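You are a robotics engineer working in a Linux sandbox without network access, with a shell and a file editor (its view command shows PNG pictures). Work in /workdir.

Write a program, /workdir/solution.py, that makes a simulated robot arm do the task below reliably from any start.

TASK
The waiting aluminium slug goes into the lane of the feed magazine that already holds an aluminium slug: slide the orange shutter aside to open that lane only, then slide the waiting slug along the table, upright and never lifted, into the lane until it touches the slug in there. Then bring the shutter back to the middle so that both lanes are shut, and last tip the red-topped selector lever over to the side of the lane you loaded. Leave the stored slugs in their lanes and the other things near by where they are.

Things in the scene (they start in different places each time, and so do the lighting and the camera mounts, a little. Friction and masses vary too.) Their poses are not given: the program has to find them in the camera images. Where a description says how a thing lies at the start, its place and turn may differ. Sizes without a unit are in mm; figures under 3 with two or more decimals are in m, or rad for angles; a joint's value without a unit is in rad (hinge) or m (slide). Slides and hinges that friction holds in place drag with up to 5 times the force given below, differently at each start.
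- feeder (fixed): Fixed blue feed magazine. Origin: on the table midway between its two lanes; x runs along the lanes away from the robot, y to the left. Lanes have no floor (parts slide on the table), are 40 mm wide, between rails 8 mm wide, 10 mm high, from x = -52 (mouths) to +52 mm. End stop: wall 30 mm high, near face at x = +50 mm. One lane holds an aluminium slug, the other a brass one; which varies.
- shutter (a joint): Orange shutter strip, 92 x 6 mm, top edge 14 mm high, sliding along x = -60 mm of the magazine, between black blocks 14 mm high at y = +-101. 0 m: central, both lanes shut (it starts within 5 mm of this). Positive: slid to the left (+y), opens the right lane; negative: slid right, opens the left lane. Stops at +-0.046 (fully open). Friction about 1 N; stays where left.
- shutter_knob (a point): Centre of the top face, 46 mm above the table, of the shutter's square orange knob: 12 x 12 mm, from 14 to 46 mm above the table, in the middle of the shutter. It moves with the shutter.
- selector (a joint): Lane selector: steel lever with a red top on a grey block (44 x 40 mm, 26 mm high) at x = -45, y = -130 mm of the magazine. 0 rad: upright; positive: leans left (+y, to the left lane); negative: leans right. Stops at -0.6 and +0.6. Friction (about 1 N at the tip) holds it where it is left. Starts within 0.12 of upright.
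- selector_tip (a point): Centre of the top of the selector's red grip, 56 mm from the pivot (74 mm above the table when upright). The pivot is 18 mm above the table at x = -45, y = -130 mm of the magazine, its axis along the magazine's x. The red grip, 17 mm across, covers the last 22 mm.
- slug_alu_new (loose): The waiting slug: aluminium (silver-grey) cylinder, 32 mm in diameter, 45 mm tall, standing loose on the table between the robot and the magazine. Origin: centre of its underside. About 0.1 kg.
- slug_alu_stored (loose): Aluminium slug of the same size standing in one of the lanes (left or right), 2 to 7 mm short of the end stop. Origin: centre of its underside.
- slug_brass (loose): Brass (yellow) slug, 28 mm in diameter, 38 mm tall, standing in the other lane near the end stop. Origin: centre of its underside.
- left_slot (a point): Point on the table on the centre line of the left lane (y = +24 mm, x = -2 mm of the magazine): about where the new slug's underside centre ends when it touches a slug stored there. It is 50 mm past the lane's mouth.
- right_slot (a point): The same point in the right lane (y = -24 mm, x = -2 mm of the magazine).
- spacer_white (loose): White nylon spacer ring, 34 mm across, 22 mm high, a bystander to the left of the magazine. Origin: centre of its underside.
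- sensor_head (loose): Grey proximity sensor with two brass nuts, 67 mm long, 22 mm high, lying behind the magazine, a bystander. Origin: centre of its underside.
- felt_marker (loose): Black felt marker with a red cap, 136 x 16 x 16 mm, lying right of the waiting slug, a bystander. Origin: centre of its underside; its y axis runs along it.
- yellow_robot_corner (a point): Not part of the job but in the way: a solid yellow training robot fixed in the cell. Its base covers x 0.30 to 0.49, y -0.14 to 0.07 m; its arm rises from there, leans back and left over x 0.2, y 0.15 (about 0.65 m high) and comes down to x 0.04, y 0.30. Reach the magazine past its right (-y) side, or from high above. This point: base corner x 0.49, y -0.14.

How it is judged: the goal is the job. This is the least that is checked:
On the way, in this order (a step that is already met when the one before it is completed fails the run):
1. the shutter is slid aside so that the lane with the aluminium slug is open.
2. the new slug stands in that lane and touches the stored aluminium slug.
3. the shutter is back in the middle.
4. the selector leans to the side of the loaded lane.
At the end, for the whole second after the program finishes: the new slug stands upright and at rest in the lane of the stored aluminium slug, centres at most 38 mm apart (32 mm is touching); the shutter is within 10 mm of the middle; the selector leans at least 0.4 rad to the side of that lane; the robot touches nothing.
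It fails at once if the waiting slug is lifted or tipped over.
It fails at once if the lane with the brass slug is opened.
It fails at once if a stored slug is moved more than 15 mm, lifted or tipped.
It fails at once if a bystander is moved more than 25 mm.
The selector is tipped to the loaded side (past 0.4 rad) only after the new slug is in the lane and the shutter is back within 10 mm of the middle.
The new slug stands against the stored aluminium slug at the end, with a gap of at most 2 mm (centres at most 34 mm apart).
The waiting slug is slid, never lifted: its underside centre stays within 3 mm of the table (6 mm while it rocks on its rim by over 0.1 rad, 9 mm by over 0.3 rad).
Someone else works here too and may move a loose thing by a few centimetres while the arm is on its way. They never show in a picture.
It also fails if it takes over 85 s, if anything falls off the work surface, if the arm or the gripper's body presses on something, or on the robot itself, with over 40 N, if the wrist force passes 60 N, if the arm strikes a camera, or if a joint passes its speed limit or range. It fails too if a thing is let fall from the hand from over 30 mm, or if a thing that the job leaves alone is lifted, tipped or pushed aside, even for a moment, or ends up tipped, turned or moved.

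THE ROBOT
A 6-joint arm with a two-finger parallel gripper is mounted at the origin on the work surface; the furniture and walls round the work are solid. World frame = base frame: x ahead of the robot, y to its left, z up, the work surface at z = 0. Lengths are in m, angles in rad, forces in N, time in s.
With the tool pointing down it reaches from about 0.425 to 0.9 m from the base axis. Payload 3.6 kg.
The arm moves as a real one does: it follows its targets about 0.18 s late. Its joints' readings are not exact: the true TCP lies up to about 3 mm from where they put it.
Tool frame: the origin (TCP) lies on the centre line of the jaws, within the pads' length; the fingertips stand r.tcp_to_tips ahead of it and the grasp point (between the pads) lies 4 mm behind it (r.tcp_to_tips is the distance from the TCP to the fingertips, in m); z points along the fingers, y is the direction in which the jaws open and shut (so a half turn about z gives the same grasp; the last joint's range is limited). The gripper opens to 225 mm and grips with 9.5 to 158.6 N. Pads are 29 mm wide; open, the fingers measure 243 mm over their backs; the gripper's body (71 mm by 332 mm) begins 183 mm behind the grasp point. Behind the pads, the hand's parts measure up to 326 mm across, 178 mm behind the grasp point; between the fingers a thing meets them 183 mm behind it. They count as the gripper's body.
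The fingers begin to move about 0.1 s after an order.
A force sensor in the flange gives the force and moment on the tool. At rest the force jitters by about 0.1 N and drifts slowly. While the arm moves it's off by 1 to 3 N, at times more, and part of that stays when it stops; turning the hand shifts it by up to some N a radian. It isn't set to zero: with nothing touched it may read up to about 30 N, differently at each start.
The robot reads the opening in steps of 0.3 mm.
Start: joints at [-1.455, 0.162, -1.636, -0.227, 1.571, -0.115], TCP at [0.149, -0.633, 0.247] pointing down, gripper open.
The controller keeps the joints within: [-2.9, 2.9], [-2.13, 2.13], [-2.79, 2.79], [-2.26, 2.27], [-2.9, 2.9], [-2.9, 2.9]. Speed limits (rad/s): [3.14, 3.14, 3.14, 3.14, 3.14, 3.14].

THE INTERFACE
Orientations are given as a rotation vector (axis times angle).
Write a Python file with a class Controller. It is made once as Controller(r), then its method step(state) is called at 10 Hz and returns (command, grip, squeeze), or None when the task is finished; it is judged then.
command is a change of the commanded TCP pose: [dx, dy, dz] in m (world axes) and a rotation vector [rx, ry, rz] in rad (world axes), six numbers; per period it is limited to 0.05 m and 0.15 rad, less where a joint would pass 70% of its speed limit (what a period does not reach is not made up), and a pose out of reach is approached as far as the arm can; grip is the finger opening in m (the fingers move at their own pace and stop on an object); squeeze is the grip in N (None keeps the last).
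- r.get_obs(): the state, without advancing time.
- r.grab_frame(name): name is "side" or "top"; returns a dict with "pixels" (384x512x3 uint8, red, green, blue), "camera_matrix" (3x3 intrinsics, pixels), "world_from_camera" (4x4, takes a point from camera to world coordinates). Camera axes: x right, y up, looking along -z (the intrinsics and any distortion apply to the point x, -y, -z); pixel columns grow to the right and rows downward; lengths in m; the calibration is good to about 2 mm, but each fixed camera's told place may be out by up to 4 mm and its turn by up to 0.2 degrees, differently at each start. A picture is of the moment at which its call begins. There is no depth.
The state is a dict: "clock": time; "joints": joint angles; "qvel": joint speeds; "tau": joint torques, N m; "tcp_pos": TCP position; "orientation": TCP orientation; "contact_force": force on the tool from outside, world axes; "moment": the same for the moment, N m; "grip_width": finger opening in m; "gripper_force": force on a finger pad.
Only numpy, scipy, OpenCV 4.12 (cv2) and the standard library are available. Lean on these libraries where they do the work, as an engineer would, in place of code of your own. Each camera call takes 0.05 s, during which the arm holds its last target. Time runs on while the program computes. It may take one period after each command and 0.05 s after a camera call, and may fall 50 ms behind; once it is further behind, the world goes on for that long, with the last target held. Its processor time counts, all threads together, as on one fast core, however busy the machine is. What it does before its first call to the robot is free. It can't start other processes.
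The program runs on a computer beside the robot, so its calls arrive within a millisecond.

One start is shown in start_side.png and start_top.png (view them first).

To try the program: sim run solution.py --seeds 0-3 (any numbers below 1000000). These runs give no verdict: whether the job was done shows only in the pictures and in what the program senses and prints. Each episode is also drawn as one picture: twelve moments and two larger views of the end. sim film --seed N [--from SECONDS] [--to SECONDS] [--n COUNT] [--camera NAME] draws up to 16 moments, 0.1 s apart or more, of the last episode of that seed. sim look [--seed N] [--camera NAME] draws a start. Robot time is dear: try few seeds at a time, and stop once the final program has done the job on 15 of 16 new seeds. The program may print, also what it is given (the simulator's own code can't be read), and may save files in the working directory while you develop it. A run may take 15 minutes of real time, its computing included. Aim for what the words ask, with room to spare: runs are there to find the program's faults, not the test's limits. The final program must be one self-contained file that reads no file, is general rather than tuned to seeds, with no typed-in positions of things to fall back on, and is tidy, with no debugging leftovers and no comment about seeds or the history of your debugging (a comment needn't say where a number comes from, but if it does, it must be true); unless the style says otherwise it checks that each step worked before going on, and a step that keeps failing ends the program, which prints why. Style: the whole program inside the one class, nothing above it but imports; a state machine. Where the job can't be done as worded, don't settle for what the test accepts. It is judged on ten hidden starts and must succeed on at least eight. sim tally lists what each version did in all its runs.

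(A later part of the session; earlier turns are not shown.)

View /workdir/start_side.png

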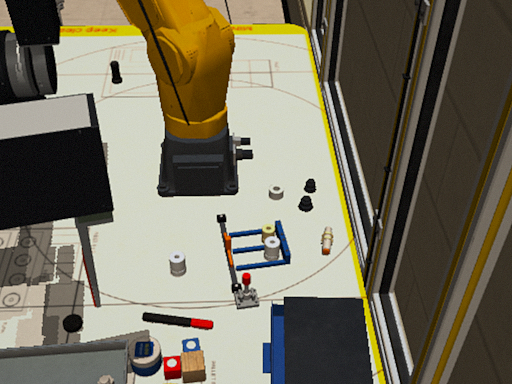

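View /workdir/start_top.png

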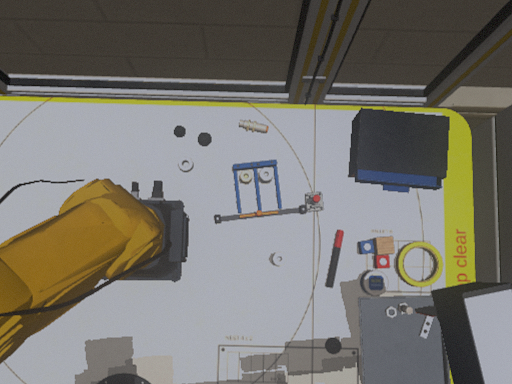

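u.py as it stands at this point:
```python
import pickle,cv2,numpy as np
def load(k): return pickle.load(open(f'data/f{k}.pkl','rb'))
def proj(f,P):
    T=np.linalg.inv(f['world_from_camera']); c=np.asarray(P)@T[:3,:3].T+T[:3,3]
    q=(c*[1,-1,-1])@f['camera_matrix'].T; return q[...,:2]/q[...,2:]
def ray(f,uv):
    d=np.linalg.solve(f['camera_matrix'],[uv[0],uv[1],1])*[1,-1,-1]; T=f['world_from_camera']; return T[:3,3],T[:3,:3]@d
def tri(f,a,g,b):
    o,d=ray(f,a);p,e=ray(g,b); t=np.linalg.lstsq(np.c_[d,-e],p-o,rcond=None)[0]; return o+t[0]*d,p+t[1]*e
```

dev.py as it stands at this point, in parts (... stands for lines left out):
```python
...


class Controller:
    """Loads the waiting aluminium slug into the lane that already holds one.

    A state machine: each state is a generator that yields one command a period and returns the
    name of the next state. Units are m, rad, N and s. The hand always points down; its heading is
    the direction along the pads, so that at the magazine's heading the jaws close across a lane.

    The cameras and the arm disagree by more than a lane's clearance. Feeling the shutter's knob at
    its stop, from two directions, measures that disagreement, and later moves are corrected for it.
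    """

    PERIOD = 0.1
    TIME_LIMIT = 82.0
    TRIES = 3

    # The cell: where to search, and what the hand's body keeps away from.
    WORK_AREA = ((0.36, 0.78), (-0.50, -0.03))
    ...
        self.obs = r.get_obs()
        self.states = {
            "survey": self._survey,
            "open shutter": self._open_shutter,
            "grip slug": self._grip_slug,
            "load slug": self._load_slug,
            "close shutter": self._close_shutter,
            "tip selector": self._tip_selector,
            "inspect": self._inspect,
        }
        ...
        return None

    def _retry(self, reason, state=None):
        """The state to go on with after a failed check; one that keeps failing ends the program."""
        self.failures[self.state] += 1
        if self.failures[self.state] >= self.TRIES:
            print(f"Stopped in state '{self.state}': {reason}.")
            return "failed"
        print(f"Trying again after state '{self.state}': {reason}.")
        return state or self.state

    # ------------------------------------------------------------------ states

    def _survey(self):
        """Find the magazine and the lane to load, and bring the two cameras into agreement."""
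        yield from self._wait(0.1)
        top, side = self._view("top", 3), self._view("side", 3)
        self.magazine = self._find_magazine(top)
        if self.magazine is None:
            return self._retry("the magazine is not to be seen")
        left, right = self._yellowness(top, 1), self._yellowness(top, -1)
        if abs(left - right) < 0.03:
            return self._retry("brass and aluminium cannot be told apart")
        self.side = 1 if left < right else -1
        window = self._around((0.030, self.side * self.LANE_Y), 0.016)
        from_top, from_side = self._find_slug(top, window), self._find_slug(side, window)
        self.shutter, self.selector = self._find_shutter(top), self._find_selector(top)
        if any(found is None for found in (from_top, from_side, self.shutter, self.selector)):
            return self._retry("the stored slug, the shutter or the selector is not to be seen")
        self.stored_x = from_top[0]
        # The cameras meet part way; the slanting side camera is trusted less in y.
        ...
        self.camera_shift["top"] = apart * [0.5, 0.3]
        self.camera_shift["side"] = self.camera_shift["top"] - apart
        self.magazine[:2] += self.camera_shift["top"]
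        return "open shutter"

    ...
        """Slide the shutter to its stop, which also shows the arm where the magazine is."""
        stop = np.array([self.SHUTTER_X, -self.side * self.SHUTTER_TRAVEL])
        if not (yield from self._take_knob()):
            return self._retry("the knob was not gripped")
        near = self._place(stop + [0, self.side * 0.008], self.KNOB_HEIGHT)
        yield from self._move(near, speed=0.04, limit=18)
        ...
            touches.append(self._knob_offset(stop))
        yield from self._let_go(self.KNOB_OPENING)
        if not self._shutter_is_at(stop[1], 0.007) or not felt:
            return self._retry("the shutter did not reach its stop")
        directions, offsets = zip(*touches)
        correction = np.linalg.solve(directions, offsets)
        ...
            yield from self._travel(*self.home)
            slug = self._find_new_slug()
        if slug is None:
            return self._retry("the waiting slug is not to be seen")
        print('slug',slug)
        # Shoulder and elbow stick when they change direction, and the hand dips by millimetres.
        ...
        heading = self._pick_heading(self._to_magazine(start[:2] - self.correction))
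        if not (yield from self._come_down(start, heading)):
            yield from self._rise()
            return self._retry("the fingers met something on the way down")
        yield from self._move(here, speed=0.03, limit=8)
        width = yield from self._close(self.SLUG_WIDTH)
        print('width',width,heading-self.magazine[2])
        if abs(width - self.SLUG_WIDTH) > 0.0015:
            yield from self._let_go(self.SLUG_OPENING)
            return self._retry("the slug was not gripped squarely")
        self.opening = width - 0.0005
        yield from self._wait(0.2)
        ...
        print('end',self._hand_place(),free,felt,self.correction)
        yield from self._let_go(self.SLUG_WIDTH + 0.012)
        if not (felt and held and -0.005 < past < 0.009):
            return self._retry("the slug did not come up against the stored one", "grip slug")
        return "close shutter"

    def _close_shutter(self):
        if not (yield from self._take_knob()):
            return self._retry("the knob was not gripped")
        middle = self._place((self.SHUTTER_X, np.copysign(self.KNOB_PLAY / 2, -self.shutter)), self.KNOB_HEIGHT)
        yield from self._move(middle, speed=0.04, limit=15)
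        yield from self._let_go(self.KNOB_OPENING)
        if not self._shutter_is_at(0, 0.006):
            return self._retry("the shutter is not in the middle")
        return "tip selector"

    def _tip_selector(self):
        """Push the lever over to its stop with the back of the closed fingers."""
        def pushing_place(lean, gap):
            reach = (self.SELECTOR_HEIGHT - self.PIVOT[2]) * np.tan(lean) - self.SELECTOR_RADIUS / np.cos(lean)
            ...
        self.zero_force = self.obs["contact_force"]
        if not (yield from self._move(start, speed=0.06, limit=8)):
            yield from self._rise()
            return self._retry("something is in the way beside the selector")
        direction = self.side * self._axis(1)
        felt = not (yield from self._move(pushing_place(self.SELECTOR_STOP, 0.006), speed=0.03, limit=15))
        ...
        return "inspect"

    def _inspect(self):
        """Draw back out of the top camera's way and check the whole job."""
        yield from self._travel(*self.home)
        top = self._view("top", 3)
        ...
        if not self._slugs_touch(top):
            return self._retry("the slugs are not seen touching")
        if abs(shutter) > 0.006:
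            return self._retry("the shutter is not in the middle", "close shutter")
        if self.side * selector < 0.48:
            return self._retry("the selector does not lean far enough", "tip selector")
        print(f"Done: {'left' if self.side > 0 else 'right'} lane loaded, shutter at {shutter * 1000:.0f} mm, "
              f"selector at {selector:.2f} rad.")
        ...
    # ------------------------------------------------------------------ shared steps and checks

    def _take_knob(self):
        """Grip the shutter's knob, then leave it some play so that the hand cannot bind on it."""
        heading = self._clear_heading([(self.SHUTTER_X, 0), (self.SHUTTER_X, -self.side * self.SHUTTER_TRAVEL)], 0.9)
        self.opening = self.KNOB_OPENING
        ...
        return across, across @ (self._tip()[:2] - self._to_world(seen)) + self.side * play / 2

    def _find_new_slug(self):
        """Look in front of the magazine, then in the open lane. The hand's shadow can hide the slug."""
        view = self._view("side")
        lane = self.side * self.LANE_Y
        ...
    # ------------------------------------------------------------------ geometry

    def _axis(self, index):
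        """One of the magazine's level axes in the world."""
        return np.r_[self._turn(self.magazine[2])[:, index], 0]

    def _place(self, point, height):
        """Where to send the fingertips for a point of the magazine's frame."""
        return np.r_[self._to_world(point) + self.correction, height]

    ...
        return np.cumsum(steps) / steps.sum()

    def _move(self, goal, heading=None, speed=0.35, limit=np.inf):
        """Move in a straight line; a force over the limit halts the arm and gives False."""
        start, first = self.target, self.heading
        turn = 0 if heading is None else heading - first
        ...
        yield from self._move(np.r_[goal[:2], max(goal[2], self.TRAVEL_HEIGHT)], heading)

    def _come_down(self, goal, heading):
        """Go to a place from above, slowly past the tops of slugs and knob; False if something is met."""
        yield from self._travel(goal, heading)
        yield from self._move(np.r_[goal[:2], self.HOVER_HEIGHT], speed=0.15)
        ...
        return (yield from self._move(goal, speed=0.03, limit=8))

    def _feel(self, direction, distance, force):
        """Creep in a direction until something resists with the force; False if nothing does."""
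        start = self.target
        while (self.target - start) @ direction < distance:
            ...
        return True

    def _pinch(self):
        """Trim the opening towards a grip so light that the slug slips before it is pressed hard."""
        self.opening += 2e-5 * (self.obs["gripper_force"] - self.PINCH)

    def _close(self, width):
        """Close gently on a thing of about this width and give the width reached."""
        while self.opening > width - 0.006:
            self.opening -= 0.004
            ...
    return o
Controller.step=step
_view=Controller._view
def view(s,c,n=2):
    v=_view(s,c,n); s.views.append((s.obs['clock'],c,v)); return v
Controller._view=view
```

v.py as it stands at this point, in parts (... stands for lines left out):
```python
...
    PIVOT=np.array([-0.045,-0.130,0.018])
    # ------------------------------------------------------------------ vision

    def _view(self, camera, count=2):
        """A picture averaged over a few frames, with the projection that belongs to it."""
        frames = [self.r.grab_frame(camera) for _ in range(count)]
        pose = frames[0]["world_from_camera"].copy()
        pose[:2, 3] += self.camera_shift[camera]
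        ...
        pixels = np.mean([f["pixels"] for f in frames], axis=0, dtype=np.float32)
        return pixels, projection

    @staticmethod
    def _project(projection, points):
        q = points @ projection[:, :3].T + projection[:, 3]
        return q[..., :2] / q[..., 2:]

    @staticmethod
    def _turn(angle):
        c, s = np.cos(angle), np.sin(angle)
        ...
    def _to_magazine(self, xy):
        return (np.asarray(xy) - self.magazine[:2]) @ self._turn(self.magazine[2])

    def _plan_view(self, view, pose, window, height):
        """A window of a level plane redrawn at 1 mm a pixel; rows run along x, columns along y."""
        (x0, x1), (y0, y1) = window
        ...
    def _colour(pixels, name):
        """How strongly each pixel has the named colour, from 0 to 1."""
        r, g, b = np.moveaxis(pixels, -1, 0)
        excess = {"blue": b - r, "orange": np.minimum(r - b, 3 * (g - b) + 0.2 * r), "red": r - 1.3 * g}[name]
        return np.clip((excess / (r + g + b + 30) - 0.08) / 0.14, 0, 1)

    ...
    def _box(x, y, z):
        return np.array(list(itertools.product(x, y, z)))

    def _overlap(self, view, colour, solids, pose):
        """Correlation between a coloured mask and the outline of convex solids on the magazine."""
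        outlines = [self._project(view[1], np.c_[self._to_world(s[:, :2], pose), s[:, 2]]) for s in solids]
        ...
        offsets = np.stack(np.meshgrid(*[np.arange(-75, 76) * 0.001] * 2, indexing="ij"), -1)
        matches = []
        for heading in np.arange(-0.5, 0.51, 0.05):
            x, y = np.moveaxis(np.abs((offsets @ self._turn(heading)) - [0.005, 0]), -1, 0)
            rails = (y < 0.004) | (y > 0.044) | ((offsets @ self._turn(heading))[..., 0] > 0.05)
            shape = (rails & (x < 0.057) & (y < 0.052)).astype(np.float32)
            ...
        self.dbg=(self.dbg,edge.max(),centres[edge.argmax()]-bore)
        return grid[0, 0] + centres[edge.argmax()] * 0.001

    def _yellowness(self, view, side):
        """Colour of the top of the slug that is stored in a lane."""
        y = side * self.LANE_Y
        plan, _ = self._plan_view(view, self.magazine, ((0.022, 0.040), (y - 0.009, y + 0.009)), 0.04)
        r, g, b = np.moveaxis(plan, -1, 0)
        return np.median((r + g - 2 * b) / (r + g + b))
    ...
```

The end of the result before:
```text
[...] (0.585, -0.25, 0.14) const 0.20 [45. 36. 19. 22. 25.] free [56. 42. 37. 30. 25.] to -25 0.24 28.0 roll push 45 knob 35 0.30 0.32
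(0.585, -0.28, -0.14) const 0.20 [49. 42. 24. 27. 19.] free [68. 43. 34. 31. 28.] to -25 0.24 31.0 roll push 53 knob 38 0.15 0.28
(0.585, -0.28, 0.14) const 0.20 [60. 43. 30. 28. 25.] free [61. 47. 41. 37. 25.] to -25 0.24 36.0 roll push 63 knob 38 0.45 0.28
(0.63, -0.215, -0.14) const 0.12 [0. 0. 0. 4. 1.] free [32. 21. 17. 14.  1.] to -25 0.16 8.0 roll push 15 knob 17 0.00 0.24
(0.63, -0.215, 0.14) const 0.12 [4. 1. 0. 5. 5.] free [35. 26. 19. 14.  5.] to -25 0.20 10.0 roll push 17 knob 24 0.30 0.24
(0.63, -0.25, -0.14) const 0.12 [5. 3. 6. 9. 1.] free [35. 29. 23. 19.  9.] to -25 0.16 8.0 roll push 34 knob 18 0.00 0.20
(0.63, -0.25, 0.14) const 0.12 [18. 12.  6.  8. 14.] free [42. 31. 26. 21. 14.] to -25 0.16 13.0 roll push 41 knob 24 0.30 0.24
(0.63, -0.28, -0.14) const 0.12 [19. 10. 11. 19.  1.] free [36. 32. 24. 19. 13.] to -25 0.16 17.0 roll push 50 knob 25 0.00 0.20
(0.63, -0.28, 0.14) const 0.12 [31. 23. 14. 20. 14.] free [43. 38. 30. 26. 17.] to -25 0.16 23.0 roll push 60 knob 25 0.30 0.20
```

```bash
cd /workdir; cat > tc.py <<'E'
import pickle,glob,cv2,numpy as np
from u import load
ims=[]
V=[v[2][0] for f in ('log_6083.pkl','log_5522.pkl','log_5798.pkl','log_5641.pkl') for v in pickle.load(open(f,'rb'))[1][2:4] if v[1]=='side']
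V=V[::2]+[np.mean([g['pixels'] for g in load(k)['side']],0) for k in (6,10,12,4)]
for p in V:
    p=p[190:310,205:305];r,g,b=np.moveaxis(p,-1,0);s=r+g+b+30
    a=np.clip(((r-b)/s-.10)/.14,0,1)*np.clip(((g-b)/(np.abs(r-b)+1)-.14)/.08,0,1)*np.clip((.65-(g-b)/(np.abs(r-b)+1))/.1,0,1)
    hue=np.clip((g-b)/(np.abs(r-b)+1)*2,0,1)*((r-b)/s>.2)
    ims.append(np.vstack([p[...,::-1],np.dstack([a*255]*3),cv2.applyColorMap((hue*255).astype('uint8'),cv2.COLORMAP_JET)]))
cv2.imwrite('V.png',cv2.resize(np.hstack(ims).astype('uint8'),None,fx=2.4,fy=2.4,interpolation=0))
E
python3 tc.py
```

View /workdir/V.png

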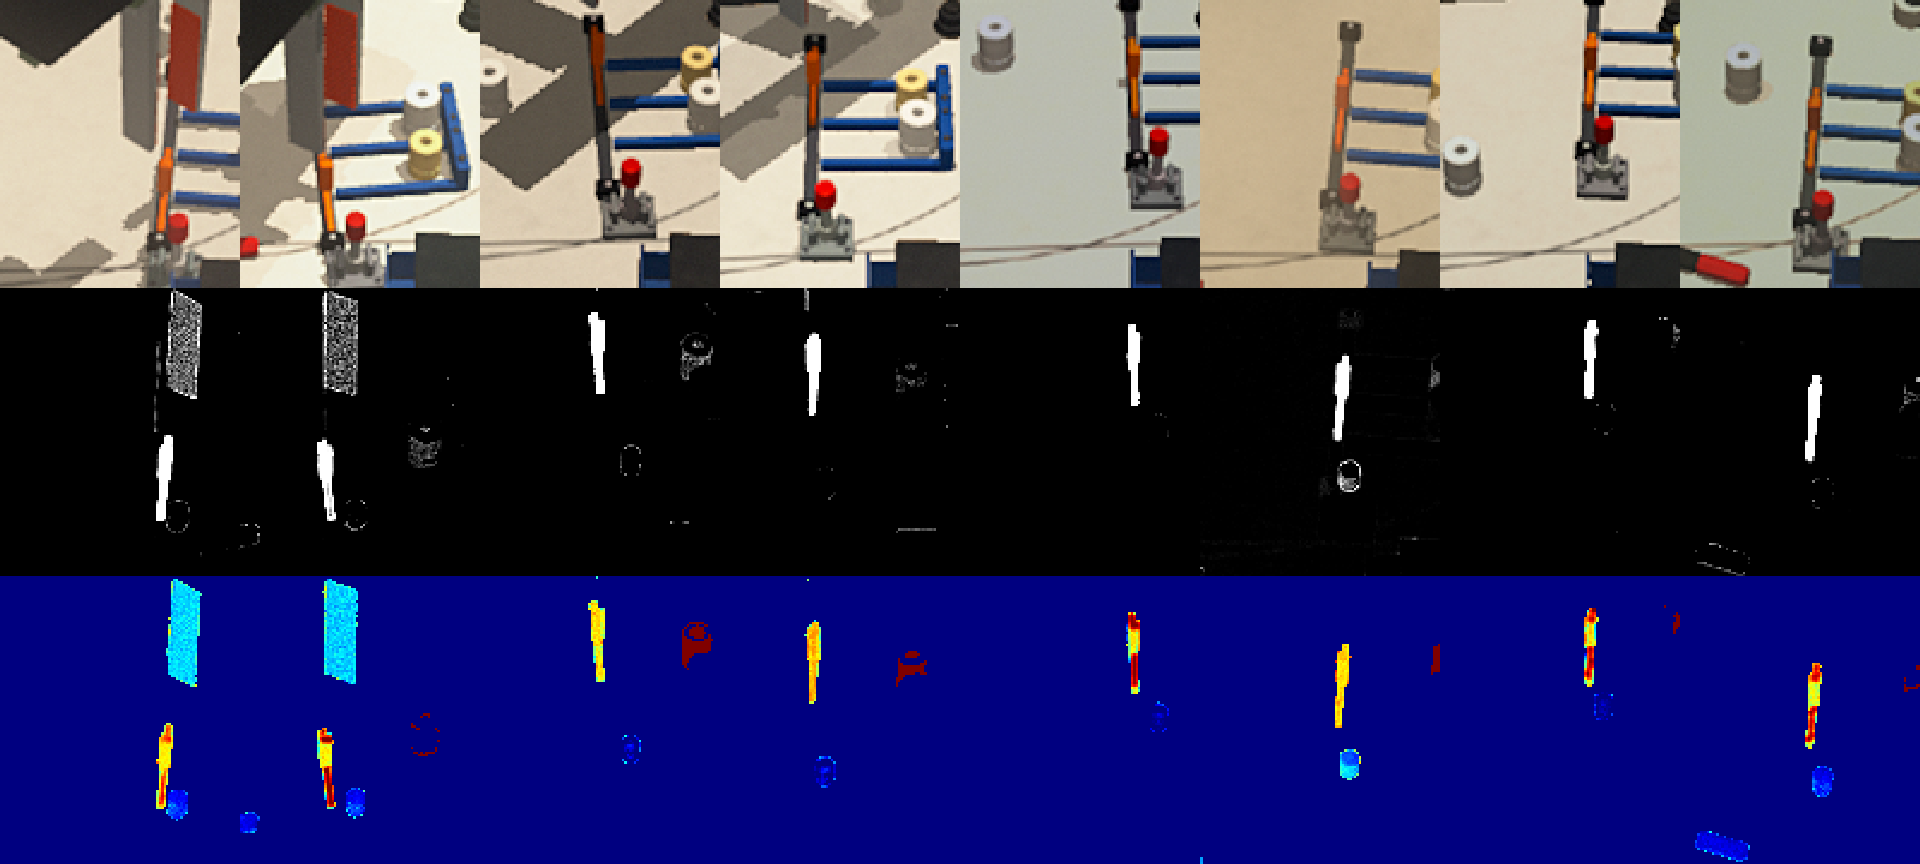

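```bash
cd /workdir; cat > head.txt <<'E'
import itertools

import cv2
import numpy as np
from scipy import optimize
from scipy.spatial.transform import Rotation


class Controller:
    """Loads the waiting aluminium slug into the lane that already holds one.

    A state machine: each state is a generator that yields one command a period and returns the
    name of the next state. Units are m, rad, N and s. A "point" is in the magazine's frame, a
    "place" in the world's.

    The hand's "attitude" is (heading, pitch, roll). The heading is the direction along the pads, so
    at the magazine's heading the jaws close across a lane. Pitch leans the hand that way and keeps
    the pads vertical; roll leans it to the right of that. The hand leans only as far as it must to
    keep the wrist off the yellow robot and the wall.

    The cameras and the arm can disagree by more than a lane's clearance. Feeling the shutter's stop
    measures that disagreement across the lanes, and later moves are corrected for it.
    """

    PERIOD = 0.1
    TIME_LIMIT = 83.0
    TRIES = 3

    # The fixed cell. The yellow robot's frame has its x axis the way that its arm leans.
    WORK_AREA = ((0.36, 0.78), (-0.50, -0.03))
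    YELLOW_ROBOT = np.array([0.395, -0.025, 0.33])
    YELLOW_ROBOT_HEADING = 2.4
    WALL_X = 0.734
    AMPLE_CLEARANCE = 0.025

    # The magazine and the parts.
    LANE_Y = 0.024
    END_STOP_X = 0.050
    SHUTTER_X = -0.060
    SHUTTER_TRAVEL = 0.046
    LINE_UP_X = -0.105
    HAND_OVER_X = -0.033
    WAITING_AREA = ((-0.31, -0.075), (-0.19, 0.14))
    PIVOT = np.array([-0.045, -0.130, 0.018])
    SELECTOR_STOP = 0.6
    SELECTOR_RADIUS = 0.0085
    KNOB_WIDTH = 0.012
    SLUG_WIDTH = 0.032
    SLUG_HEIGHT = 0.045

    # The wrist and the hand.
    TOOL_LENGTH = 0.388         # from the fingertips to the axis of the wrist's tube
    WRIST_LENGTH = 0.241
    WRIST_OFFSET = 0.075        # of the tube, to the left of the base's axis
    PAD_WIDTH = 0.029
    FINGER_THICKNESS = 0.009
    KNOB_OPENING = 0.046
    KNOB_PLAY = 0.002
    SLUG_OPENING = 0.070
    SQUEEZE = 9.5
    PINCH = 2.5

    # Heights of the fingertips above the table.
    TRAVEL_HEIGHT = 0.100
    HOVER_HEIGHT = 0.056
    SELECTOR_HEIGHT = 0.058
    KNOB_HEIGHT = 0.028
    GRIP_HEIGHT = 0.024
    PUSH_HEIGHT = 0.021

    def __init__(self, r):
        self.r = r
        self.obs = r.get_obs()
        self.states = {
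            "survey": self._survey,
            "open shutter": self._open_shutter,
            "grip slug": self._grip_slug,
            "slide slug": self._slide_slug,
            "push slug home": self._push_slug_home,
            "close shutter": self._close_shutter,
            "tip selector": self._tip_selector,
            "inspect": self._inspect,
        }
        self.state = "survey"
        self.activity = self._survey()
        self.failures = dict.fromkeys(self.states, 0)

        # What the arm has been told so far; the target is for the fingertips.
        self.rotation = Rotation.from_rotvec(self.obs["orientation"])
        self.attitude = np.array([self.rotation.as_euler("xyz")[2], 0, 0])
        self.target = self._tip()
        self.opening = self.obs["grip_width"]
        self.home = self.target, self.attitude
        self.zero_force = self.obs["contact_force"]

        # What has been found out so far.
        self.camera_shift = {"top": np.zeros(2), "side": np.zeros(2)}
        self.correction = np.zeros(2)   # from a place seen to the arm's reading for that place
        self.magazine = None            # x, y and heading, as the cameras see it
        self.side = None                # +1 if the left lane is to be loaded, -1 for the right
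        self.lane_y = None
        self.stored_x = None
        self.slug = None
        self.shutter = None
        self.selector = None

    def step(self, state):
        self.obs = state
        if state["clock"] > self.TIME_LIMIT:
            print(f"Stopped in state '{self.state}': out of time.")
            return None
        while self.state in self.states:
            try:
                return next(self.activity), self.opening, self.SQUEEZE
            except StopIteration as finished:
                self.state = finished.value
                if self.state in self.states:
                    self.activity = self.states[self.state]()
        return None

    def _retry(self, reason, state=None):
        """The state to go on with after a failed check; one that keeps failing ends the program."""
        self.failures[self.state] += 1
        if self.failures[self.state] >= self.TRIES:
            print(f"Stopped in state '{self.state}': {reason}.")
            return "failed"
        print(f"Trying again after state '{self.state}': {reason}.")
        return state or self.state

    # ------------------------------------------------------------------ states

    def _survey(self):
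        """Find the magazine and the lane to load, and bring the two cameras into agreement."""
        yield from self._wait(0.1)
        top, side = self._view("top"), self._view("side")
        self.magazine = self._find_magazine(top)
        if self.magazine is None:
            return self._retry("the magazine is not to be seen")
        left, right = self._yellowness(top, self.LANE_Y), self._yellowness(top, -self.LANE_Y)
        if abs(left - right) < 0.03:
            return self._retry("brass and aluminium cannot be told apart")
        self.side = 1 if left < right else -1
        self.lane_y = self.side * self.LANE_Y
        window = self._around((0.030, self.lane_y), 0.016)
        from_top, from_side = self._find_slug(top, window), self._find_slug(side, window)
        self.shutter, self.selector = self._find_shutter(top), self._find_selector(top)
        if any(found is None for found in (from_top, from_side, self.shutter, self.selector)):
            return self._retry("the stored slug, the shutter or the selector is not to be seen")
        self.stored_x = from_top[0]
        # The cameras meet part way; the slanting side camera is trusted less in y.
        apart = self._to_world(from_side) - self._to_world(from_top)
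        self.camera_shift["top"] = apart * [0.5, 0.3]
        self.camera_shift["side"] = self.camera_shift["top"] - apart
        self.magazine[:2] += self.camera_shift["top"]
        return "open shutter"

    def _open_shutter(self):
        """Slide the shutter to its stop, which also shows the arm where the lanes are."""
        stop = np.array([self.SHUTTER_X, -self.side * self.SHUTTER_TRAVEL])
        if not (yield from self._take_knob()):
            return self._retry("the knob was not gripped")
        yield from self._move(self._place(stop + [0, self.side * 0.008], self.KNOB_HEIGHT), speed=0.04, limit=18)
        felt = yield from self._feel(-self.side * self._axis(1), 0.022, 10)
        play = self.obs["grip_width"] - self.KNOB_WIDTH
        offset = self._to_magazine(self._tip()[:2])[1] + self.side * play / 2 - stop[1]
        print('offset',offset) #DBG
        yield from self._let_go(self.KNOB_OPENING)
        if not (yield from self._shutter_is_at(stop[1])) or not felt or abs(offset) > 0.014:
            return self._retry("the shutter did not reach its stop")
        self.correction = offset * self._axis(1)[:2]
        return "grip slug"

    def _grip_slug(self):
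        """Take a fresh look, as the slug may have been moved, and pinch it."""
        self.slug = yield from self._look(self._find_new_slug)
        print('slug',self.slug) #DBG
        if self.slug is None:
            return self._retry("the waiting slug is not to be seen")
        if self.slug[0] > -0.070:
            return "push slug home"
        route = [self._place(point, self.GRIP_HEIGHT) for point in (self.slug, *self._way_to_lane(self.slug))]
        # Shoulder and elbow stick when they change direction, and the hand dips by millimetres.
        # A short level run-up, inwards or outwards as the slide will start, gets that over first.
        outwards = np.r_[route[0][:2], 0] / np.linalg.norm(route[0][:2])
        start = route[0] - np.copysign(0.010, (route[1] - route[0]) @ outwards) * outwards
        self.opening = self.SLUG_OPENING
        if not (yield from self._come_down(start, self._grip_attitude([start, *route]))):
            yield from self._rise()
            return self._retry("the fingers met something on the way down")
        yield from self._move(route[0], speed=0.03, limit=8)
        width = yield from self._close(self.SLUG_WIDTH)
        if abs(width - self.SLUG_WIDTH) > 0.0015:
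            yield from self._let_go(self.SLUG_OPENING)
            return self._retry("the slug was not gripped squarely")
        self.opening = width - 0.0005
        yield from self._wait(0.2)
        for _ in range(15):
            if abs(self.obs["gripper_force"] - self.PINCH) < 1:
                break
            self._pinch()
            yield from self._wait(0.1)
        return "slide slug"

    def _slide_slug(self):
        """Line the slug up with the lane and slide it on for as far as the hand has room."""
        free = True
        for point in self._way_to_lane(self.slug):
            free = free and (yield from self._slide(point, 0.06))
        onward = np.arange(self.LINE_UP_X, self.HAND_OVER_X + 0.001, 0.004)[1:]
        room = self._clearance([self._place((x, self.lane_y), self.target[2]) for x in onward], [self.attitude])[0]
        onward = onward[np.minimum.accumulate(room) > 0.018]
        if free and onward.size:
            free = yield from self._slide((onward[-1], self.lane_y), 0.03)
        self.slug = self._hand_point()
        print('handover',self.slug,self.attitude-[self.magazine[2],0,0]) #DBG
        yield from self._let_go(self.SLUG_WIDTH + 0.010, self.HOVER_HEIGHT + 0.006)
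        if not free:
            yield from self._rise()
            return self._retry("the slug jammed or slipped out", "grip slug")
        return "push slug home"

    def _push_slug_home(self):
        """Push the slug with the closed fingertips until the stored slug and the end stop resist."""
        home_x = self.END_STOP_X - 1.5 * self.SLUG_WIDTH
        attitude, behind = self._push_attitude(self.slug[0] - 0.010, home_x + 0.005)

        def pushing_place(x):
            return self._place((x - behind, self.lane_y), self.PUSH_HEIGHT)

        self.opening = 0.0
        if not (yield from self._come_down(pushing_place(self.slug[0] - 0.010), attitude)):
            yield from self._rise()
            return self._retry("the fingers met something behind the slug", "grip slug")
        near_x = max(self.stored_x - self.SLUG_WIDTH - 0.003, self.slug[0] - 0.010)
        yield from self._move(pushing_place(near_x), speed=0.025, limit=6)
        felt = yield from self._feel(self._axis(0), 0.024, 5)
        past = self._hand_point()[0] + behind - home_x
        print('push',felt,past,attitude-[self.magazine[2],0,0]) #DBG
        yield from self._move(self.target - 0.012 * self._axis(0), speed=0.06)
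        yield from self._rise()
        if not felt or abs(past) > 0.010:
            return self._retry("the slug did not come up against the stored one", "grip slug")
        return "close shutter"

    def _close_shutter(self):
        if not (yield from self._take_knob()):
            return self._retry("the knob was not gripped")
        middle = (self.SHUTTER_X, -np.copysign(self.KNOB_PLAY / 2, self.shutter))
        yield from self._move(self._place(middle, self.KNOB_HEIGHT), speed=0.04, limit=18)
        yield from self._let_go(self.KNOB_OPENING)
        if not (yield from self._shutter_is_at(0)):
            return self._retry("the shutter is not in the middle")
        return "tip selector"

    def _tip_selector(self):
        """Push the lever over to its stop with the back of the closed fingers."""
        def pushing_place(lean, gap):
            reach = (self.SELECTOR_HEIGHT - self.PIVOT[2]) * np.tan(lean) - self.SELECTOR_RADIUS / np.cos(lean)
            y = self.PIVOT[1] + self.side * (reach - self.FINGER_THICKNESS - gap)
            return self._place((self.PIVOT[0], y), self.SELECTOR_HEIGHT)

        self.opening = 0.0
        start = pushing_place(min(self.side * self.selector, 0), 0.014)
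        yield from self._travel(start, np.array([self.magazine[2], 0, 0]))
        self.zero_force = self.obs["contact_force"]
        if not (yield from self._move(start, speed=0.06, limit=8)):
            yield from self._rise()
            return self._retry("something is in the way beside the selector")
        direction = self.side * self._axis(1)
        yield from self._move(pushing_place(self.SELECTOR_STOP, 0.002), speed=0.03, limit=15)
        felt = yield from self._feel(direction, 0.012, 11)
        print('sel',felt,(self._tip()-pushing_place(self.SELECTOR_STOP, 0))@direction) #DBG
        yield from self._move(self.target - 0.014 * direction, speed=0.06)
        return "inspect"

    def _inspect(self):
        """Draw back out of the top camera's way and check the whole job."""
        yield from self._travel(*self.home)
        top = self._view("top")
        shutter, selector = self._find_shutter(top), self._find_selector(top)
        stored = self._find_slug(top, self._around((0.032, self.lane_y), 0.010))
        new = self._find_slug(top, self._around((0.0, self.lane_y), 0.012))
        if any(found is None for found in (shutter, selector, stored, new)):
            return self._retry("the shutter, the selector or a loaded slug is not to be seen")
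        self.shutter, self.selector = shutter, selector
        apart = np.linalg.norm(stored - new)
        if apart > self.SLUG_WIDTH + 0.002:
            return self._retry(f"the slugs' centres are seen {apart * 1000:.1f} mm apart")
        if abs(shutter) > 0.007:
            return self._retry("the shutter is not in the middle", "close shutter")
        if self.side * selector < 0.48:
            return self._retry("the selector does not lean far enough", "tip selector")
        print(f"Done: {'left' if self.side > 0 else 'right'} lane loaded, slugs' centres {apart * 1000:.1f} mm apart, "
              f"shutter at {shutter * 1000:.0f} mm, selector at {selector:.2f} rad.")
        return "done"

    # ------------------------------------------------------------------ shared steps and checks

    def _take_knob(self):
        """Grip the shutter's knob, then leave it some play so that the hand cannot bind on it."""
        travel = [self._place((self.SHUTTER_X, y), self.KNOB_HEIGHT)
                  for y in (self.shutter, 0, -self.side * self.SHUTTER_TRAVEL)]
        attitudes = [(self.magazine[2], pitch, 0) for pitch in np.arange(0, 0.41, 0.02)]
        self.opening = self.KNOB_OPENING
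        if (yield from self._come_down(travel[0], self._choose(attitudes, self._clearance(travel, attitudes).min(1)))):
            width = yield from self._close(self.KNOB_WIDTH)
            print('knob',width,self.attitude[1]) #DBG
            if abs(width - self.KNOB_WIDTH) < 0.003:
                self.opening = width + self.KNOB_PLAY
                yield from self._wait(0.2)
                return True
        yield from self._let_go(self.KNOB_OPENING)
        yield from self._shutter_is_at(self.shutter)
        return False

    def _look(self, find):
        """Look from the side; if the arm or its shadow hides the thing, draw back and look again."""
        found = find(self._view("side"))
        if found is None:
            yield from self._travel(*self.home)
            found = find(self._view("side"))
        return found

    def _shutter_is_at(self, y):
        seen = yield from self._look(self._find_shutter)
        print('shutter',seen) #DBG
        if seen is None:
            return False
        there = abs(seen - y) < 0.008
        self.shutter = y if there else seen
        return there

    def _find_new_slug(self, view):
        """Look in front of the magazine, then in the open lane."""
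        slug = self._find_slug(view, self.WAITING_AREA)
        if slug is None:
            slug = self._find_slug(view, ((self.WAITING_AREA[0][1], 0.008), (self.lane_y - 0.010, self.lane_y + 0.010)))
        return slug

    # ------------------------------------------------------------------ planning

    def _way_to_lane(self, slug):
        """Points that take the slug to the front of the lane, clear of the shutter."""
        back_away = [(self.LINE_UP_X, slug[1])] if slug[0] > self.LINE_UP_X + 0.005 else []
        return back_away + [(self.LINE_UP_X, self.lane_y)]

    def _grip_attitude(self, places):
        """For gripping and lining up: jaws along the lane, unless a finger would come down on the knob."""
        attitudes = [(self.magazine[2] - np.pi / 2 + turn, pitch, 0)
                     for turn in sorted(np.arange(-0.6, 1.6, 0.15), key=abs) for pitch in np.arange(0, 0.41, 0.04)]
        knob = self._place((self.SHUTTER_X, self.shutter), self.GRIP_HEIGHT)
        to_knob = np.array([(knob - np.array(places[:2]))[:, :2] @ self._turn(a[0]) for a in attitudes])
        fingers = np.array([self.PAD_WIDTH / 2, self.SLUG_OPENING / 2 + self.FINGER_THICKNESS])
        beside_knob = self._box_distance(to_knob, -fingers, fingers).min(1)
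        return self._choose(attitudes, np.minimum(self._clearance(places, attitudes).min(1), beside_knob))

    def _push_attitude(self, from_x, to_x):
        """Push with a finger's back or with both fingers' edges, whichever has room.

        The hand leans back a little, so that only the fingertips touch and the slugs are pushed low.
        Also gives how far the fingertips' middle is then behind the slug's.
        """
        heading, leans = self.magazine[2], np.arange(0, 0.41, 0.04)
        options = [((heading - np.pi / 2, lean, 0.05), self.FINGER_THICKNESS) for lean in leans]
        options += [((heading, -0.04, lean), self.PAD_WIDTH / 2) for lean in leans]
        options = [(*attitude, reach + self.SLUG_WIDTH / 2) for attitude, reach in options]
        room = [self._clearance([self._place((x - option[3], self.lane_y), self.PUSH_HEIGHT)
                                 for x in np.linspace(from_x, to_x, 4)], [option[:3]]).min() for option in options]
        best = self._choose(options, room)
        return best[:3], best[3]

    def _choose(self, options, room):
        """The first option with ample room, or else the one with the most."""
        print('room',np.max(room)) #DBG
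        return np.array(options[np.argmax(np.minimum(room, self.AMPLE_CLEARANCE))])

    def _clearance(self, places, attitudes):
        """How far wrist and hand stay from the yellow robot and the wall, by attitude and place."""
        tips = np.array(places)[None, :, None]
        frames = Rotation.from_euler("ZYX", attitudes).as_matrix()
        up = frames[:, None, None, :, 2]
        wrist = tips + self.TOOL_LENGTH * up
        x, y = wrist[..., 0], wrist[..., 1]
        swing = np.arctan2(y, x) - np.arcsin(self.WRIST_OFFSET / np.hypot(x, y))
        left = np.stack([-np.sin(swing), np.cos(swing), 0 * swing], -1)
        out = np.cross(left, up)
        out /= np.linalg.norm(out, axis=-1, keepdims=True)
        tube = wrist - np.linspace(0, self.WRIST_LENGTH - 0.03, 12)[:, None] * out
        angles = np.linspace(0, 2 * np.pi, 16, endpoint=False)[:, None]
        rim = wrist - self.WRIST_LENGTH * out + 0.05 * (np.cos(angles) * out + np.sin(angles) * np.cross(out, left))
        housing = np.concatenate([rim + along * left for along in (0.008, -0.02, -0.05, -0.08)], 2)
        body = self._box((-0.0355, 0.0355), np.linspace(-0.166, 0.166, 13), (0.19, 0.25, 0.31))
        body = tips + (body @ frames.transpose(0, 2, 1))[:, None]
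        return np.min([self._robot_distance(tube).min(2) - 0.042,
                       self._robot_distance(housing).min(2),
                       self._robot_distance(body).min(2),
                       self.WALL_X - body[..., 0].max(2),
                       self.WALL_X - (wrist + 0.05 * up)[..., 0, 0] - 0.036], axis=0)

    def _robot_distance(self, places):
        """To the yellow robot, taken as a column, a shoulder block and a leaning upper arm."""
        local = (places - self.YELLOW_ROBOT) @ Rotation.from_euler("z", self.YELLOW_ROBOT_HEADING).as_matrix()
        leaning = local @ Rotation.from_euler("y", -np.pi / 4).as_matrix()
        return np.min([np.maximum(np.linalg.norm(local[..., :2], axis=-1) - 0.085, local[..., 2]),
                       self._box_distance(local, (-0.07, -0.078, -0.08), (0.065, 0.078, 0.055)),
                       self._box_distance(leaning, (0, -0.048, -0.06), (0.4, 0.048, 0.07))], axis=0)

    # ------------------------------------------------------------------ geometry

    @staticmethod
    def _turn(angle):
        c, s = np.cos(angle), np.sin(angle)
        return np.array([[c, -s], [s, c]])

    @staticmethod
    def _box(x, y, z):
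        return np.array(list(itertools.product(x, y, z)))

    @staticmethod
    def _box_distance(points, low, high):
        outside = np.maximum(low - points, points - high)
        return np.linalg.norm(np.maximum(outside, 0), axis=-1) + np.minimum(outside.max(-1), 0)

    @staticmethod
    def _around(point, reach):
        return [(value - reach, value + reach) for value in point]

    def _to_world(self, xy, pose=None):
        pose = self.magazine if pose is None else pose
        return np.asarray(xy) @ self._turn(pose[2]).T + pose[:2]

    def _to_magazine(self, xy):
        return (np.asarray(xy) - self.magazine[:2]) @ self._turn(self.magazine[2])

    def _axis(self, index):
        """One of the magazine's level axes in the world."""
        return np.r_[self._turn(self.magazine[2])[:, index], 0]

    def _place(self, point, height):
        """Where to send the fingertips for a point of the magazine's frame."""
        return np.r_[self._to_world(point) + self.correction, height]

    def _hand_point(self):
        return self._to_magazine(self._tip()[:2] - self.correction)

    # ------------------------------------------------------------------ motion

    def _tip(self):
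        return self.obs["tcp_pos"] + Rotation.from_rotvec(self.obs["orientation"]).apply([0, 0, self.r.tcp_to_tips])

    def _force(self):
        return self.obs["contact_force"] - self.zero_force

    def _command(self, target, attitude=None):
        """The change of TCP pose that takes the fingertips' target and the attitude to new values."""
        attitude = self.attitude if attitude is None else attitude
        rotation = Rotation.from_euler("ZYX", attitude + [0, 0, np.pi])
        tips = [0, 0, self.r.tcp_to_tips]
        shift = target - rotation.apply(tips) - (self.target - self.rotation.apply(tips))
        turn = (rotation * self.rotation.inv()).as_rotvec()
        self.target, self.attitude, self.rotation = target, attitude, rotation
        return np.r_[shift, turn]

    def _wait(self, seconds):
        for _ in range(round(seconds / self.PERIOD)):
            yield np.zeros(6)

    def _ramp(self, seconds):
        """The shares of a move that are done after each period: easing in and out, then settling."""
        steps = np.convolve(np.ones(max(int(np.ceil(seconds / self.PERIOD)), 1)), np.hanning(6)[1:-1])
        return np.r_[np.cumsum(steps) / steps.sum(), 1, 1, 1]

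    def _move(self, goal, attitude=None, speed=0.35, limit=np.inf):
        """Move in a straight line; a force over the limit halts the arm and gives False."""
        start, first = self.target, self.attitude
        turn = np.zeros(3) if attitude is None else attitude - first
        for share in self._ramp(max(np.linalg.norm(goal - start) / speed, np.linalg.norm(turn * [1, 2, 2]) / 1.2)):
            if np.linalg.norm(self._force()) > limit:
                yield self._command(self._tip())
                return False
            yield self._command(start + share * (goal - start), first + share * turn)
        return True

    def _rise(self, height=TRAVEL_HEIGHT):
        if self.target[2] < height - 0.001:
            yield from self._move(np.r_[self.target[:2], height], speed=0.2)

    def _travel(self, goal, attitude):
        """Go to above a place at the travel height, or higher; a short hop stays at its height."""
        above = np.r_[goal[:2], max(goal[2], self.TRAVEL_HEIGHT)]
        if np.linalg.norm(goal[:2] - self.target[:2]) < 0.05 and self.target[2] > self.HOVER_HEIGHT:
            above[2] = self.target[2]
        else:
            yield from self._rise()
        yield from self._move(above, attitude)

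    def _come_down(self, goal, attitude):
        """Go to a place from above, slowly past the tops of slugs and knob; False if something is met."""
        yield from self._travel(goal, attitude)
        yield from self._move(np.r_[goal[:2], self.HOVER_HEIGHT], speed=0.2)
        self.zero_force = self.obs["contact_force"]
        while self.target[2] > self.SLUG_HEIGHT - 0.006:
            if np.linalg.norm(self._force()) > 6:
                return False
            yield self._command(self.target - [0, 0, 0.0014])
        return (yield from self._move(goal, speed=0.04, limit=8))

    def _feel(self, direction, distance, force):
        """Creep in a direction until something resists with the force; False if nothing does."""
        start = self.target
        while (self.target - start) @ direction < distance:
            if -self._force() @ direction > force:
                yield self._command(self.target - 0.0005 * direction)
                yield from self._wait(0.2)
                return True
            yield self._command(self.target + 0.0005 * direction)
        return False

    def _slide(self, point, speed):
        """Slide the pinched slug to a point; False if it jams or slips out."""
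        start = self.target[:2]
        way = self._place(point, 0)[:2] - start
        for share in self._ramp(np.linalg.norm(way) / speed):
            if np.linalg.norm(self._force()[:2]) > 12 or self.obs["gripper_force"] < 0.1 * self.PINCH:
                yield self._command(self._tip())
                return False
            place = start + share * way
            # The hand sinks a little as the arm's reach changes, so that the slug stays on the table.
            sink = 0.02 * abs(np.linalg.norm(place) - np.linalg.norm(self.target[:2]))
            self._pinch()
            yield self._command(np.r_[place, max(self.target[2] - sink, self.GRIP_HEIGHT - 0.004)])
        return True

    def _pinch(self):
        """Trim the opening towards a grip so light that the slug slips before it is pressed hard."""
        self.opening += 2e-5 * (self.obs["gripper_force"] - self.PINCH)

    def _close(self, width):
        """Close gently on a thing of about this width and give the width reached."""
        while self.opening > width - 0.006:
            self.opening -= 0.004
            yield from self._wait(0.1)
        self.opening = 0.0
        yield from self._wait(0.3)
        return self.obs["grip_width"]

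    def _let_go(self, opening, height=TRAVEL_HEIGHT):
        self.opening = opening
        yield from self._wait(0.4)
        yield from self._rise(height)

E
python3 - <<'E'
v=open('vis.txt').read()
def between(a,b,new):
    global v
    i=v.index(a);j=v.index(b,i); v=v[:i]+new+v[j:]
between("    @staticmethod\n    def _turn","    def _plan_view","")
between("    @staticmethod\n    def _box","    def _overlap","")
between('        excess = {"blue"',"\n\n",'''        excess = {"blue": b - r, "orange": r - b, "red": r - 1.3 * g}[name]
        strength = np.clip((excess / (r + g + b + 30) - 0.09) / 0.14, 0, 1)
        if name == "orange":
            # By hue, orange lies between the red of the pads and the lever and the yellow of brass.
            strength *= np.interp((g - b) / (np.abs(r - b) + 1), (0.20, 0.27, 0.55, 0.65), (0, 1, 1, 0))
        return strength''')
v=v.replace("def _view(self, camera, count=2):","def _view(self, camera):").replace("range(count)","range(3)")
v=v.replace("def _yellowness(self, view, side):","def _yellowness(self, view, y):").replace("        y = side * self.LANE_Y\n","")
between("            x, y = np.moveaxis(np.abs((offsets","            _, score",'''            x, y = np.moveaxis(offsets @ self._turn(heading), -1, 0)
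            solid = (abs(y) < 0.004) | (abs(y) > 0.044) | (x > self.END_STOP_X)
            shape = (solid & (x > -0.052) & (x < 0.062) & (abs(y) < 0.052)).astype(np.float32)
''')
open('vis.txt','w').write(v)
d=open('dev.txt').read().replace("s.heading","s.attitude[0]").replace("def view(s,c,n=2)","def view(s,c)").replace("_view(s,c,n)","_view(s,c)")
open('dev.txt','w').write(d)
E
cat > build.sh <<'E'
cat head.txt vis.txt dev.txt > dev.py; cat head.txt vis.txt | grep -v '#DBG' > solution.py
E
sh build.sh; cat > dry.py <<'E'
import numpy as np,itertools,solution,sys,io,contextlib
from scipy.spatial.transform import Rotation as R
np.set_printoptions(precision=3,suppress=True,linewidth=200)
class Rb:
    tcp_to_tips=.008
    def get_obs(s): return dict(clock=0,tcp_pos=np.array([.1487,-.6325,.246]),orientation=np.array([-2.462,1.9505,.001]),contact_force=np.zeros(3),grip_width=.225,gripper_force=2.5)
class C(solution.Controller):
    def _survey(s):
        yield from s._wait(.1); return 'open shutter'
    def _view(s,c): return None
    def _find_new_slug(s,v): return s.S
    def _shutter_is_at(s,y):
        s.shutter=y; yield from s._wait(.2); return True
    def _feel(s,d,dist,f):
        for i in range(18): yield s._command(s.target+.0005*d)
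        return True
    def _close(s,w):
        yield from super()._close(w); s.opening=w; s.obs['grip_width']=w; return w
    def _inspect(s):
        yield from s._travel(*s.home); return 'done'
def run(m,side,S):
    r=Rb();c=C(r);c.magazine=np.array(m);c.side=side;c.lane_y=side*.024;c.stored_x=.029;c.shutter=0;c.selector=0;c.S=c._to_magazine(S)
    o=r.get_obs();res={};mx=np.zeros(2);rmin=9
    while (a:=c.step(o)) is not None:
        o=dict(o,clock=o['clock']+.1,tcp_pos=o['tcp_pos']+a[0][:3],orientation=(R.from_rotvec(a[0][3:])*R.from_rotvec(o['orientation'])).as_rotvec(),grip_width=a[1])
        mx=np.maximum(mx,[np.linalg.norm(a[0][:3]),np.linalg.norm(a[0][3:])])
        v=c._clearance([c.target],[c.attitude])[0,0]*1000
        if v<res.get(c.state,(999,))[0]: res[c.state]=(v,c.target[2]*1000)
    return res,o['clock'],mx,c.state
if __name__=='__main__':
  for m in itertools.product((.54,.585,.63),(-.215,-.26,-.33),(-.14,.14)):
    for side in (1,-1):
        for S in ((.36,-.22),(m[0]-.115,-.2 if side>0 else -.34)):
            res,t,mx,st=run(m,side,np.array(S)); print(m,'%2d'%side,np.array(S),st,'%.0f'%t,mx,' '.join('%s %d@%d'%(k[:4],*v) for k,v in res.items() if v[0]<20))
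E
python3 dry.py
```

```text
(0.54, -0.215, -0.14)  1 [ 0.36 -0.22] done 56 [0.035 0.113] slid 18@22
(0.54, -0.215, -0.14)  1 [ 0.425 -0.2  ] done 55 [0.035 0.113] slid 18@23
(0.54, -0.215, -0.14) -1 [ 0.36 -0.22] done 56 [0.035 0.115] slid 18@22
(0.54, -0.215, -0.14) -1 [ 0.425 -0.34 ] done 58 [0.035 0.115] slid 18@22
(0.54, -0.215, 0.14)  1 [ 0.36 -0.22] done 56 [0.034 0.114] slid 18@22
(0.54, -0.215, 0.14)  1 [ 0.425 -0.2  ] done 55 [0.034 0.114] slid 19@23
(0.54, -0.215, 0.14) -1 [ 0.36 -0.22] done 57 [0.034 0.115] open 0@73 grip 0@100 slid 19@21 clos 0@100
(0.54, -0.215, 0.14) -1 [ 0.425 -0.34 ] done 56 [0.034 0.115] open 0@73 grip 0@100 slid 19@22 clos 0@100
(0.54, -0.26, -0.14)  1 [ 0.36 -0.22] done 56 [0.035 0.113] slid 18@21
(0.54, -0.26, -0.14)  1 [ 0.425 -0.2  ] done 55 [0.035 0.113] slid 18@22
(0.54, -0.26, -0.14) -1 [ 0.36 -0.22] done 56 [0.035 0.114] slid 17@20
(0.54, -0.26, -0.14) -1 [ 0.425 -0.34 ] done 55 [0.035 0.114] slid 18@21
(0.54, -0.26, 0.14)  1 [ 0.36 -0.22] done 56 [0.034 0.114] slid 18@21
(0.54, -0.26, 0.14)  1 [ 0.425 -0.2  ] done 55 [0.034 0.114] slid 18@22
(0.54, -0.26, 0.14) -1 [ 0.36 -0.22] done 57 [0.034 0.109] open 15@28 grip 16@100 slid 19@20 clos 15@100
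(0.54, -0.26, 0.14) -1 [ 0.425 -0.34 ] done 55 [0.034 0.109] open 15@28 grip 17@100 clos 15@100
(0.54, -0.33, -0.14)  1 [ 0.36 -0.22] done 56 [0.034 0.112] 
(0.54, -0.33, -0.14)  1 [ 0.425 -0.2  ] done 56 [0.034 0.112] 
(0.54, -0.33, -0.14) -1 [ 0.36 -0.22] done 56 [0.034 0.112] 
(0.54, -0.33, -0.14) -1 [ 0.425 -0.34 ] done 54 [0.034 0.112] 
(0.54, -0.33, 0.14)  1 [ 0.36 -0.22] done 56 [0.033 0.114] 
(0.54, -0.33, 0.14)  1 [ 0.425 -0.2  ] done 57 [0.033 0.114] 
(0.54, -0.33, 0.14) -1 [ 0.36 -0.22] done 57 [0.033 0.114] grip 16@100
(0.54, -0.33, 0.14) -1 [ 0.425 -0.34 ] done 54 [0.033 0.114] 
(0.585, -0.215, -0.14)  1 [ 0.36 -0.22] done 57 [0.035 0.114] slid 17@21 push 18@21 clos -11@100
(0.585, -0.215, -0.14)  1 [ 0.47 -0.2 ] done 55 [0.035 0.114] slid 18@23 push 18@21 clos -11@100
(0.585, -0.215, -0.14) -1 [ 0.36 -0.22] done 58 [0.035 0.113] slid 18@21
(0.585, -0.215, -0.14) -1 [ 0.47 -0.34] done 58 [0.035 0.113] slid 17@22
(0.585, -0.215, 0.14)  1 [ 0.36 -0.22] done 58 [0.034 0.113] slid 19@21 push 8@62
(0.585, -0.215, 0.14)  1 [ 0.47 -0.2 ] done 56 [0.034 0.113] slid 18@23 push 10@62
(0.585, -0.215, 0.14) -1 [ 0.36 -0.22] done 58 [0.034 0.114] slid 18@21
(0.585, -0.215, 0.14) -1 [ 0.47 -0.34] done 57 [0.034 0.114] slid 17@22
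(0.585, -0.26, -0.14)  1 [ 0.36 -0.22] done 58 [0.035 0.113] slid 17@21
(0.585, -0.26, -0.14)  1 [ 0.47 -0.2 ] done 55 [0.035 0.112] slid 17@22
(0.585, -0.26, -0.14) -1 [ 0.36 -0.22] done 57 [0.035 0.113] slid 18@20
(0.585, -0.26, -0.14) -1 [ 0.47 -0.34] done 56 [0.035 0.113] slid 18@22
(0.585, -0.26, 0.14)  1 [ 0.36 -0.22] done 57 [0.034 0.113] slid 18@21
(0.585, -0.26, 0.14)  1 [ 0.47 -0.2 ] done 56 [0.034 0.114] 
(0.585, -0.26, 0.14) -1 [ 0.36 -0.22] done 58 [0.034 0.113] slid 19@20
(0.585, -0.26, 0.14) -1 [ 0.47 -0.34] done 56 [0.034 0.113] slid 18@23
(0.585, -0.33, -0.14)  1 [ 0.36 -0.22] done 57 [0.034 0.113] slid 17@20
(0.585, -0.33, -0.14)  1 [ 0.47 -0.2 ] done 56 [0.034 0.113] 
(0.585, -0.33, -0.14) -1 [ 0.36 -0.22] done 57 [0.034 0.113] slid 19@20
(0.585, -0.33, -0.14) -1 [ 0.47 -0.34] done 54 [0.034 0.113] slid 19@22
(0.585, -0.33, 0.14)  1 [ 0.36 -0.22] done 57 [0.033 0.112] slid 19@20 push 19@62
(0.585, -0.33, 0.14)  1 [ 0.47 -0.2 ] done 57 [0.033 0.114] slid 19@21 push 17@62
(0.585, -0.33, 0.14) -1 [ 0.36 -0.22] done 58 [0.033 0.114] 
(0.585, -0.33, 0.14) -1 [ 0.47 -0.34] done 55 [0.033 0.114] 
(0.63, -0.215, -0.14)  1 [ 0.36 -0.22] done 59 [0.034 0.112] 
(0.63, -0.215, -0.14)  1 [ 0.515 -0.2  ] done 56 [0.034 0.112] grip -4@100
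(0.63, -0.215, -0.14) -1 [ 0.36 -0.22] done 58 [0.034 0.112] slid 19@20
(0.63, -0.215, -0.14) -1 [ 0.515 -0.34 ] done 58 [0.034 0.112] grip -9@100 slid 19@22
(0.63, -0.215, 0.14)  1 [ 0.36 -0.22] done 59 [0.035 0.112] slid 19@20
(0.63, -0.215, 0.14)  1 [ 0.515 -0.2  ] done 56 [0.035 0.112] grip 6@100 slid 19@23
(0.63, -0.215, 0.14) -1 [ 0.36 -0.22] done 58 [0.035 0.114] open 16@28 slid 18@20 push 18@62 clos 17@28
(0.63, -0.215, 0.14) -1 [ 0.515 -0.34 ] done 57 [0.035 0.114] open 16@28 grip 14@100 slid 18@23 push 18@62 clos 17@28
(0.63, -0.26, -0.14)  1 [ 0.36 -0.22] done 58 [0.035 0.112] 
(0.63, -0.26, -0.14)  1 [ 0.515 -0.2  ] done 56 [0.035 0.112] grip 6@100
(0.63, -0.26, -0.14) -1 [ 0.36 -0.22] done 58 [0.035 0.113] slid 19@20
(0.63, -0.26, -0.14) -1 [ 0.515 -0.34 ] done 56 [0.035 0.113] grip 1@100
(0.63, -0.26, 0.14)  1 [ 0.36 -0.22] done 58 [0.034 0.114] slid 19@20
(0.63, -0.26, 0.14)  1 [ 0.515 -0.2  ] done 56 [0.034 0.112] grip 6@100 slid 19@23 push 19@62
(0.63, -0.26, 0.14) -1 [ 0.36 -0.22] done 58 [0.034 0.113] 
(0.63, -0.26, 0.14) -1 [ 0.515 -0.34 ] done 56 [0.034 0.113] 
(0.63, -0.33, -0.14)  1 [ 0.36 -0.22] done 58 [0.034 0.113] 
(0.63, -0.33, -0.14)  1 [ 0.515 -0.2  ] done 56 [0.034 0.114] push 18@62
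(0.63, -0.33, -0.14) -1 [ 0.36 -0.22] done 58 [0.034 0.113] slid 18@20 push 18@62
(0.63, -0.33, -0.14) -1 [ 0.515 -0.34 ] done 55 [0.034 0.113] slid 18@23 push 18@62
(0.63, -0.33, 0.14)  1 [ 0.36 -0.22] done 58 [0.034 0.112] slid 18@20 push 18@62
(0.63, -0.33, 0.14)  1 [ 0.515 -0.2  ] done 58 [0.034 0.114] grip 7@100 slid 19@22 push 16@62
(0.63, -0.33, 0.14) -1 [ 0.36 -0.22] done 59 [0.034 0.113] slid 19@20 push 19@62
(0.63, -0.33, 0.14) -1 [ 0.515 -0.34 ] done 55 [0.034 0.113] slid 19@23 push 19@62
```

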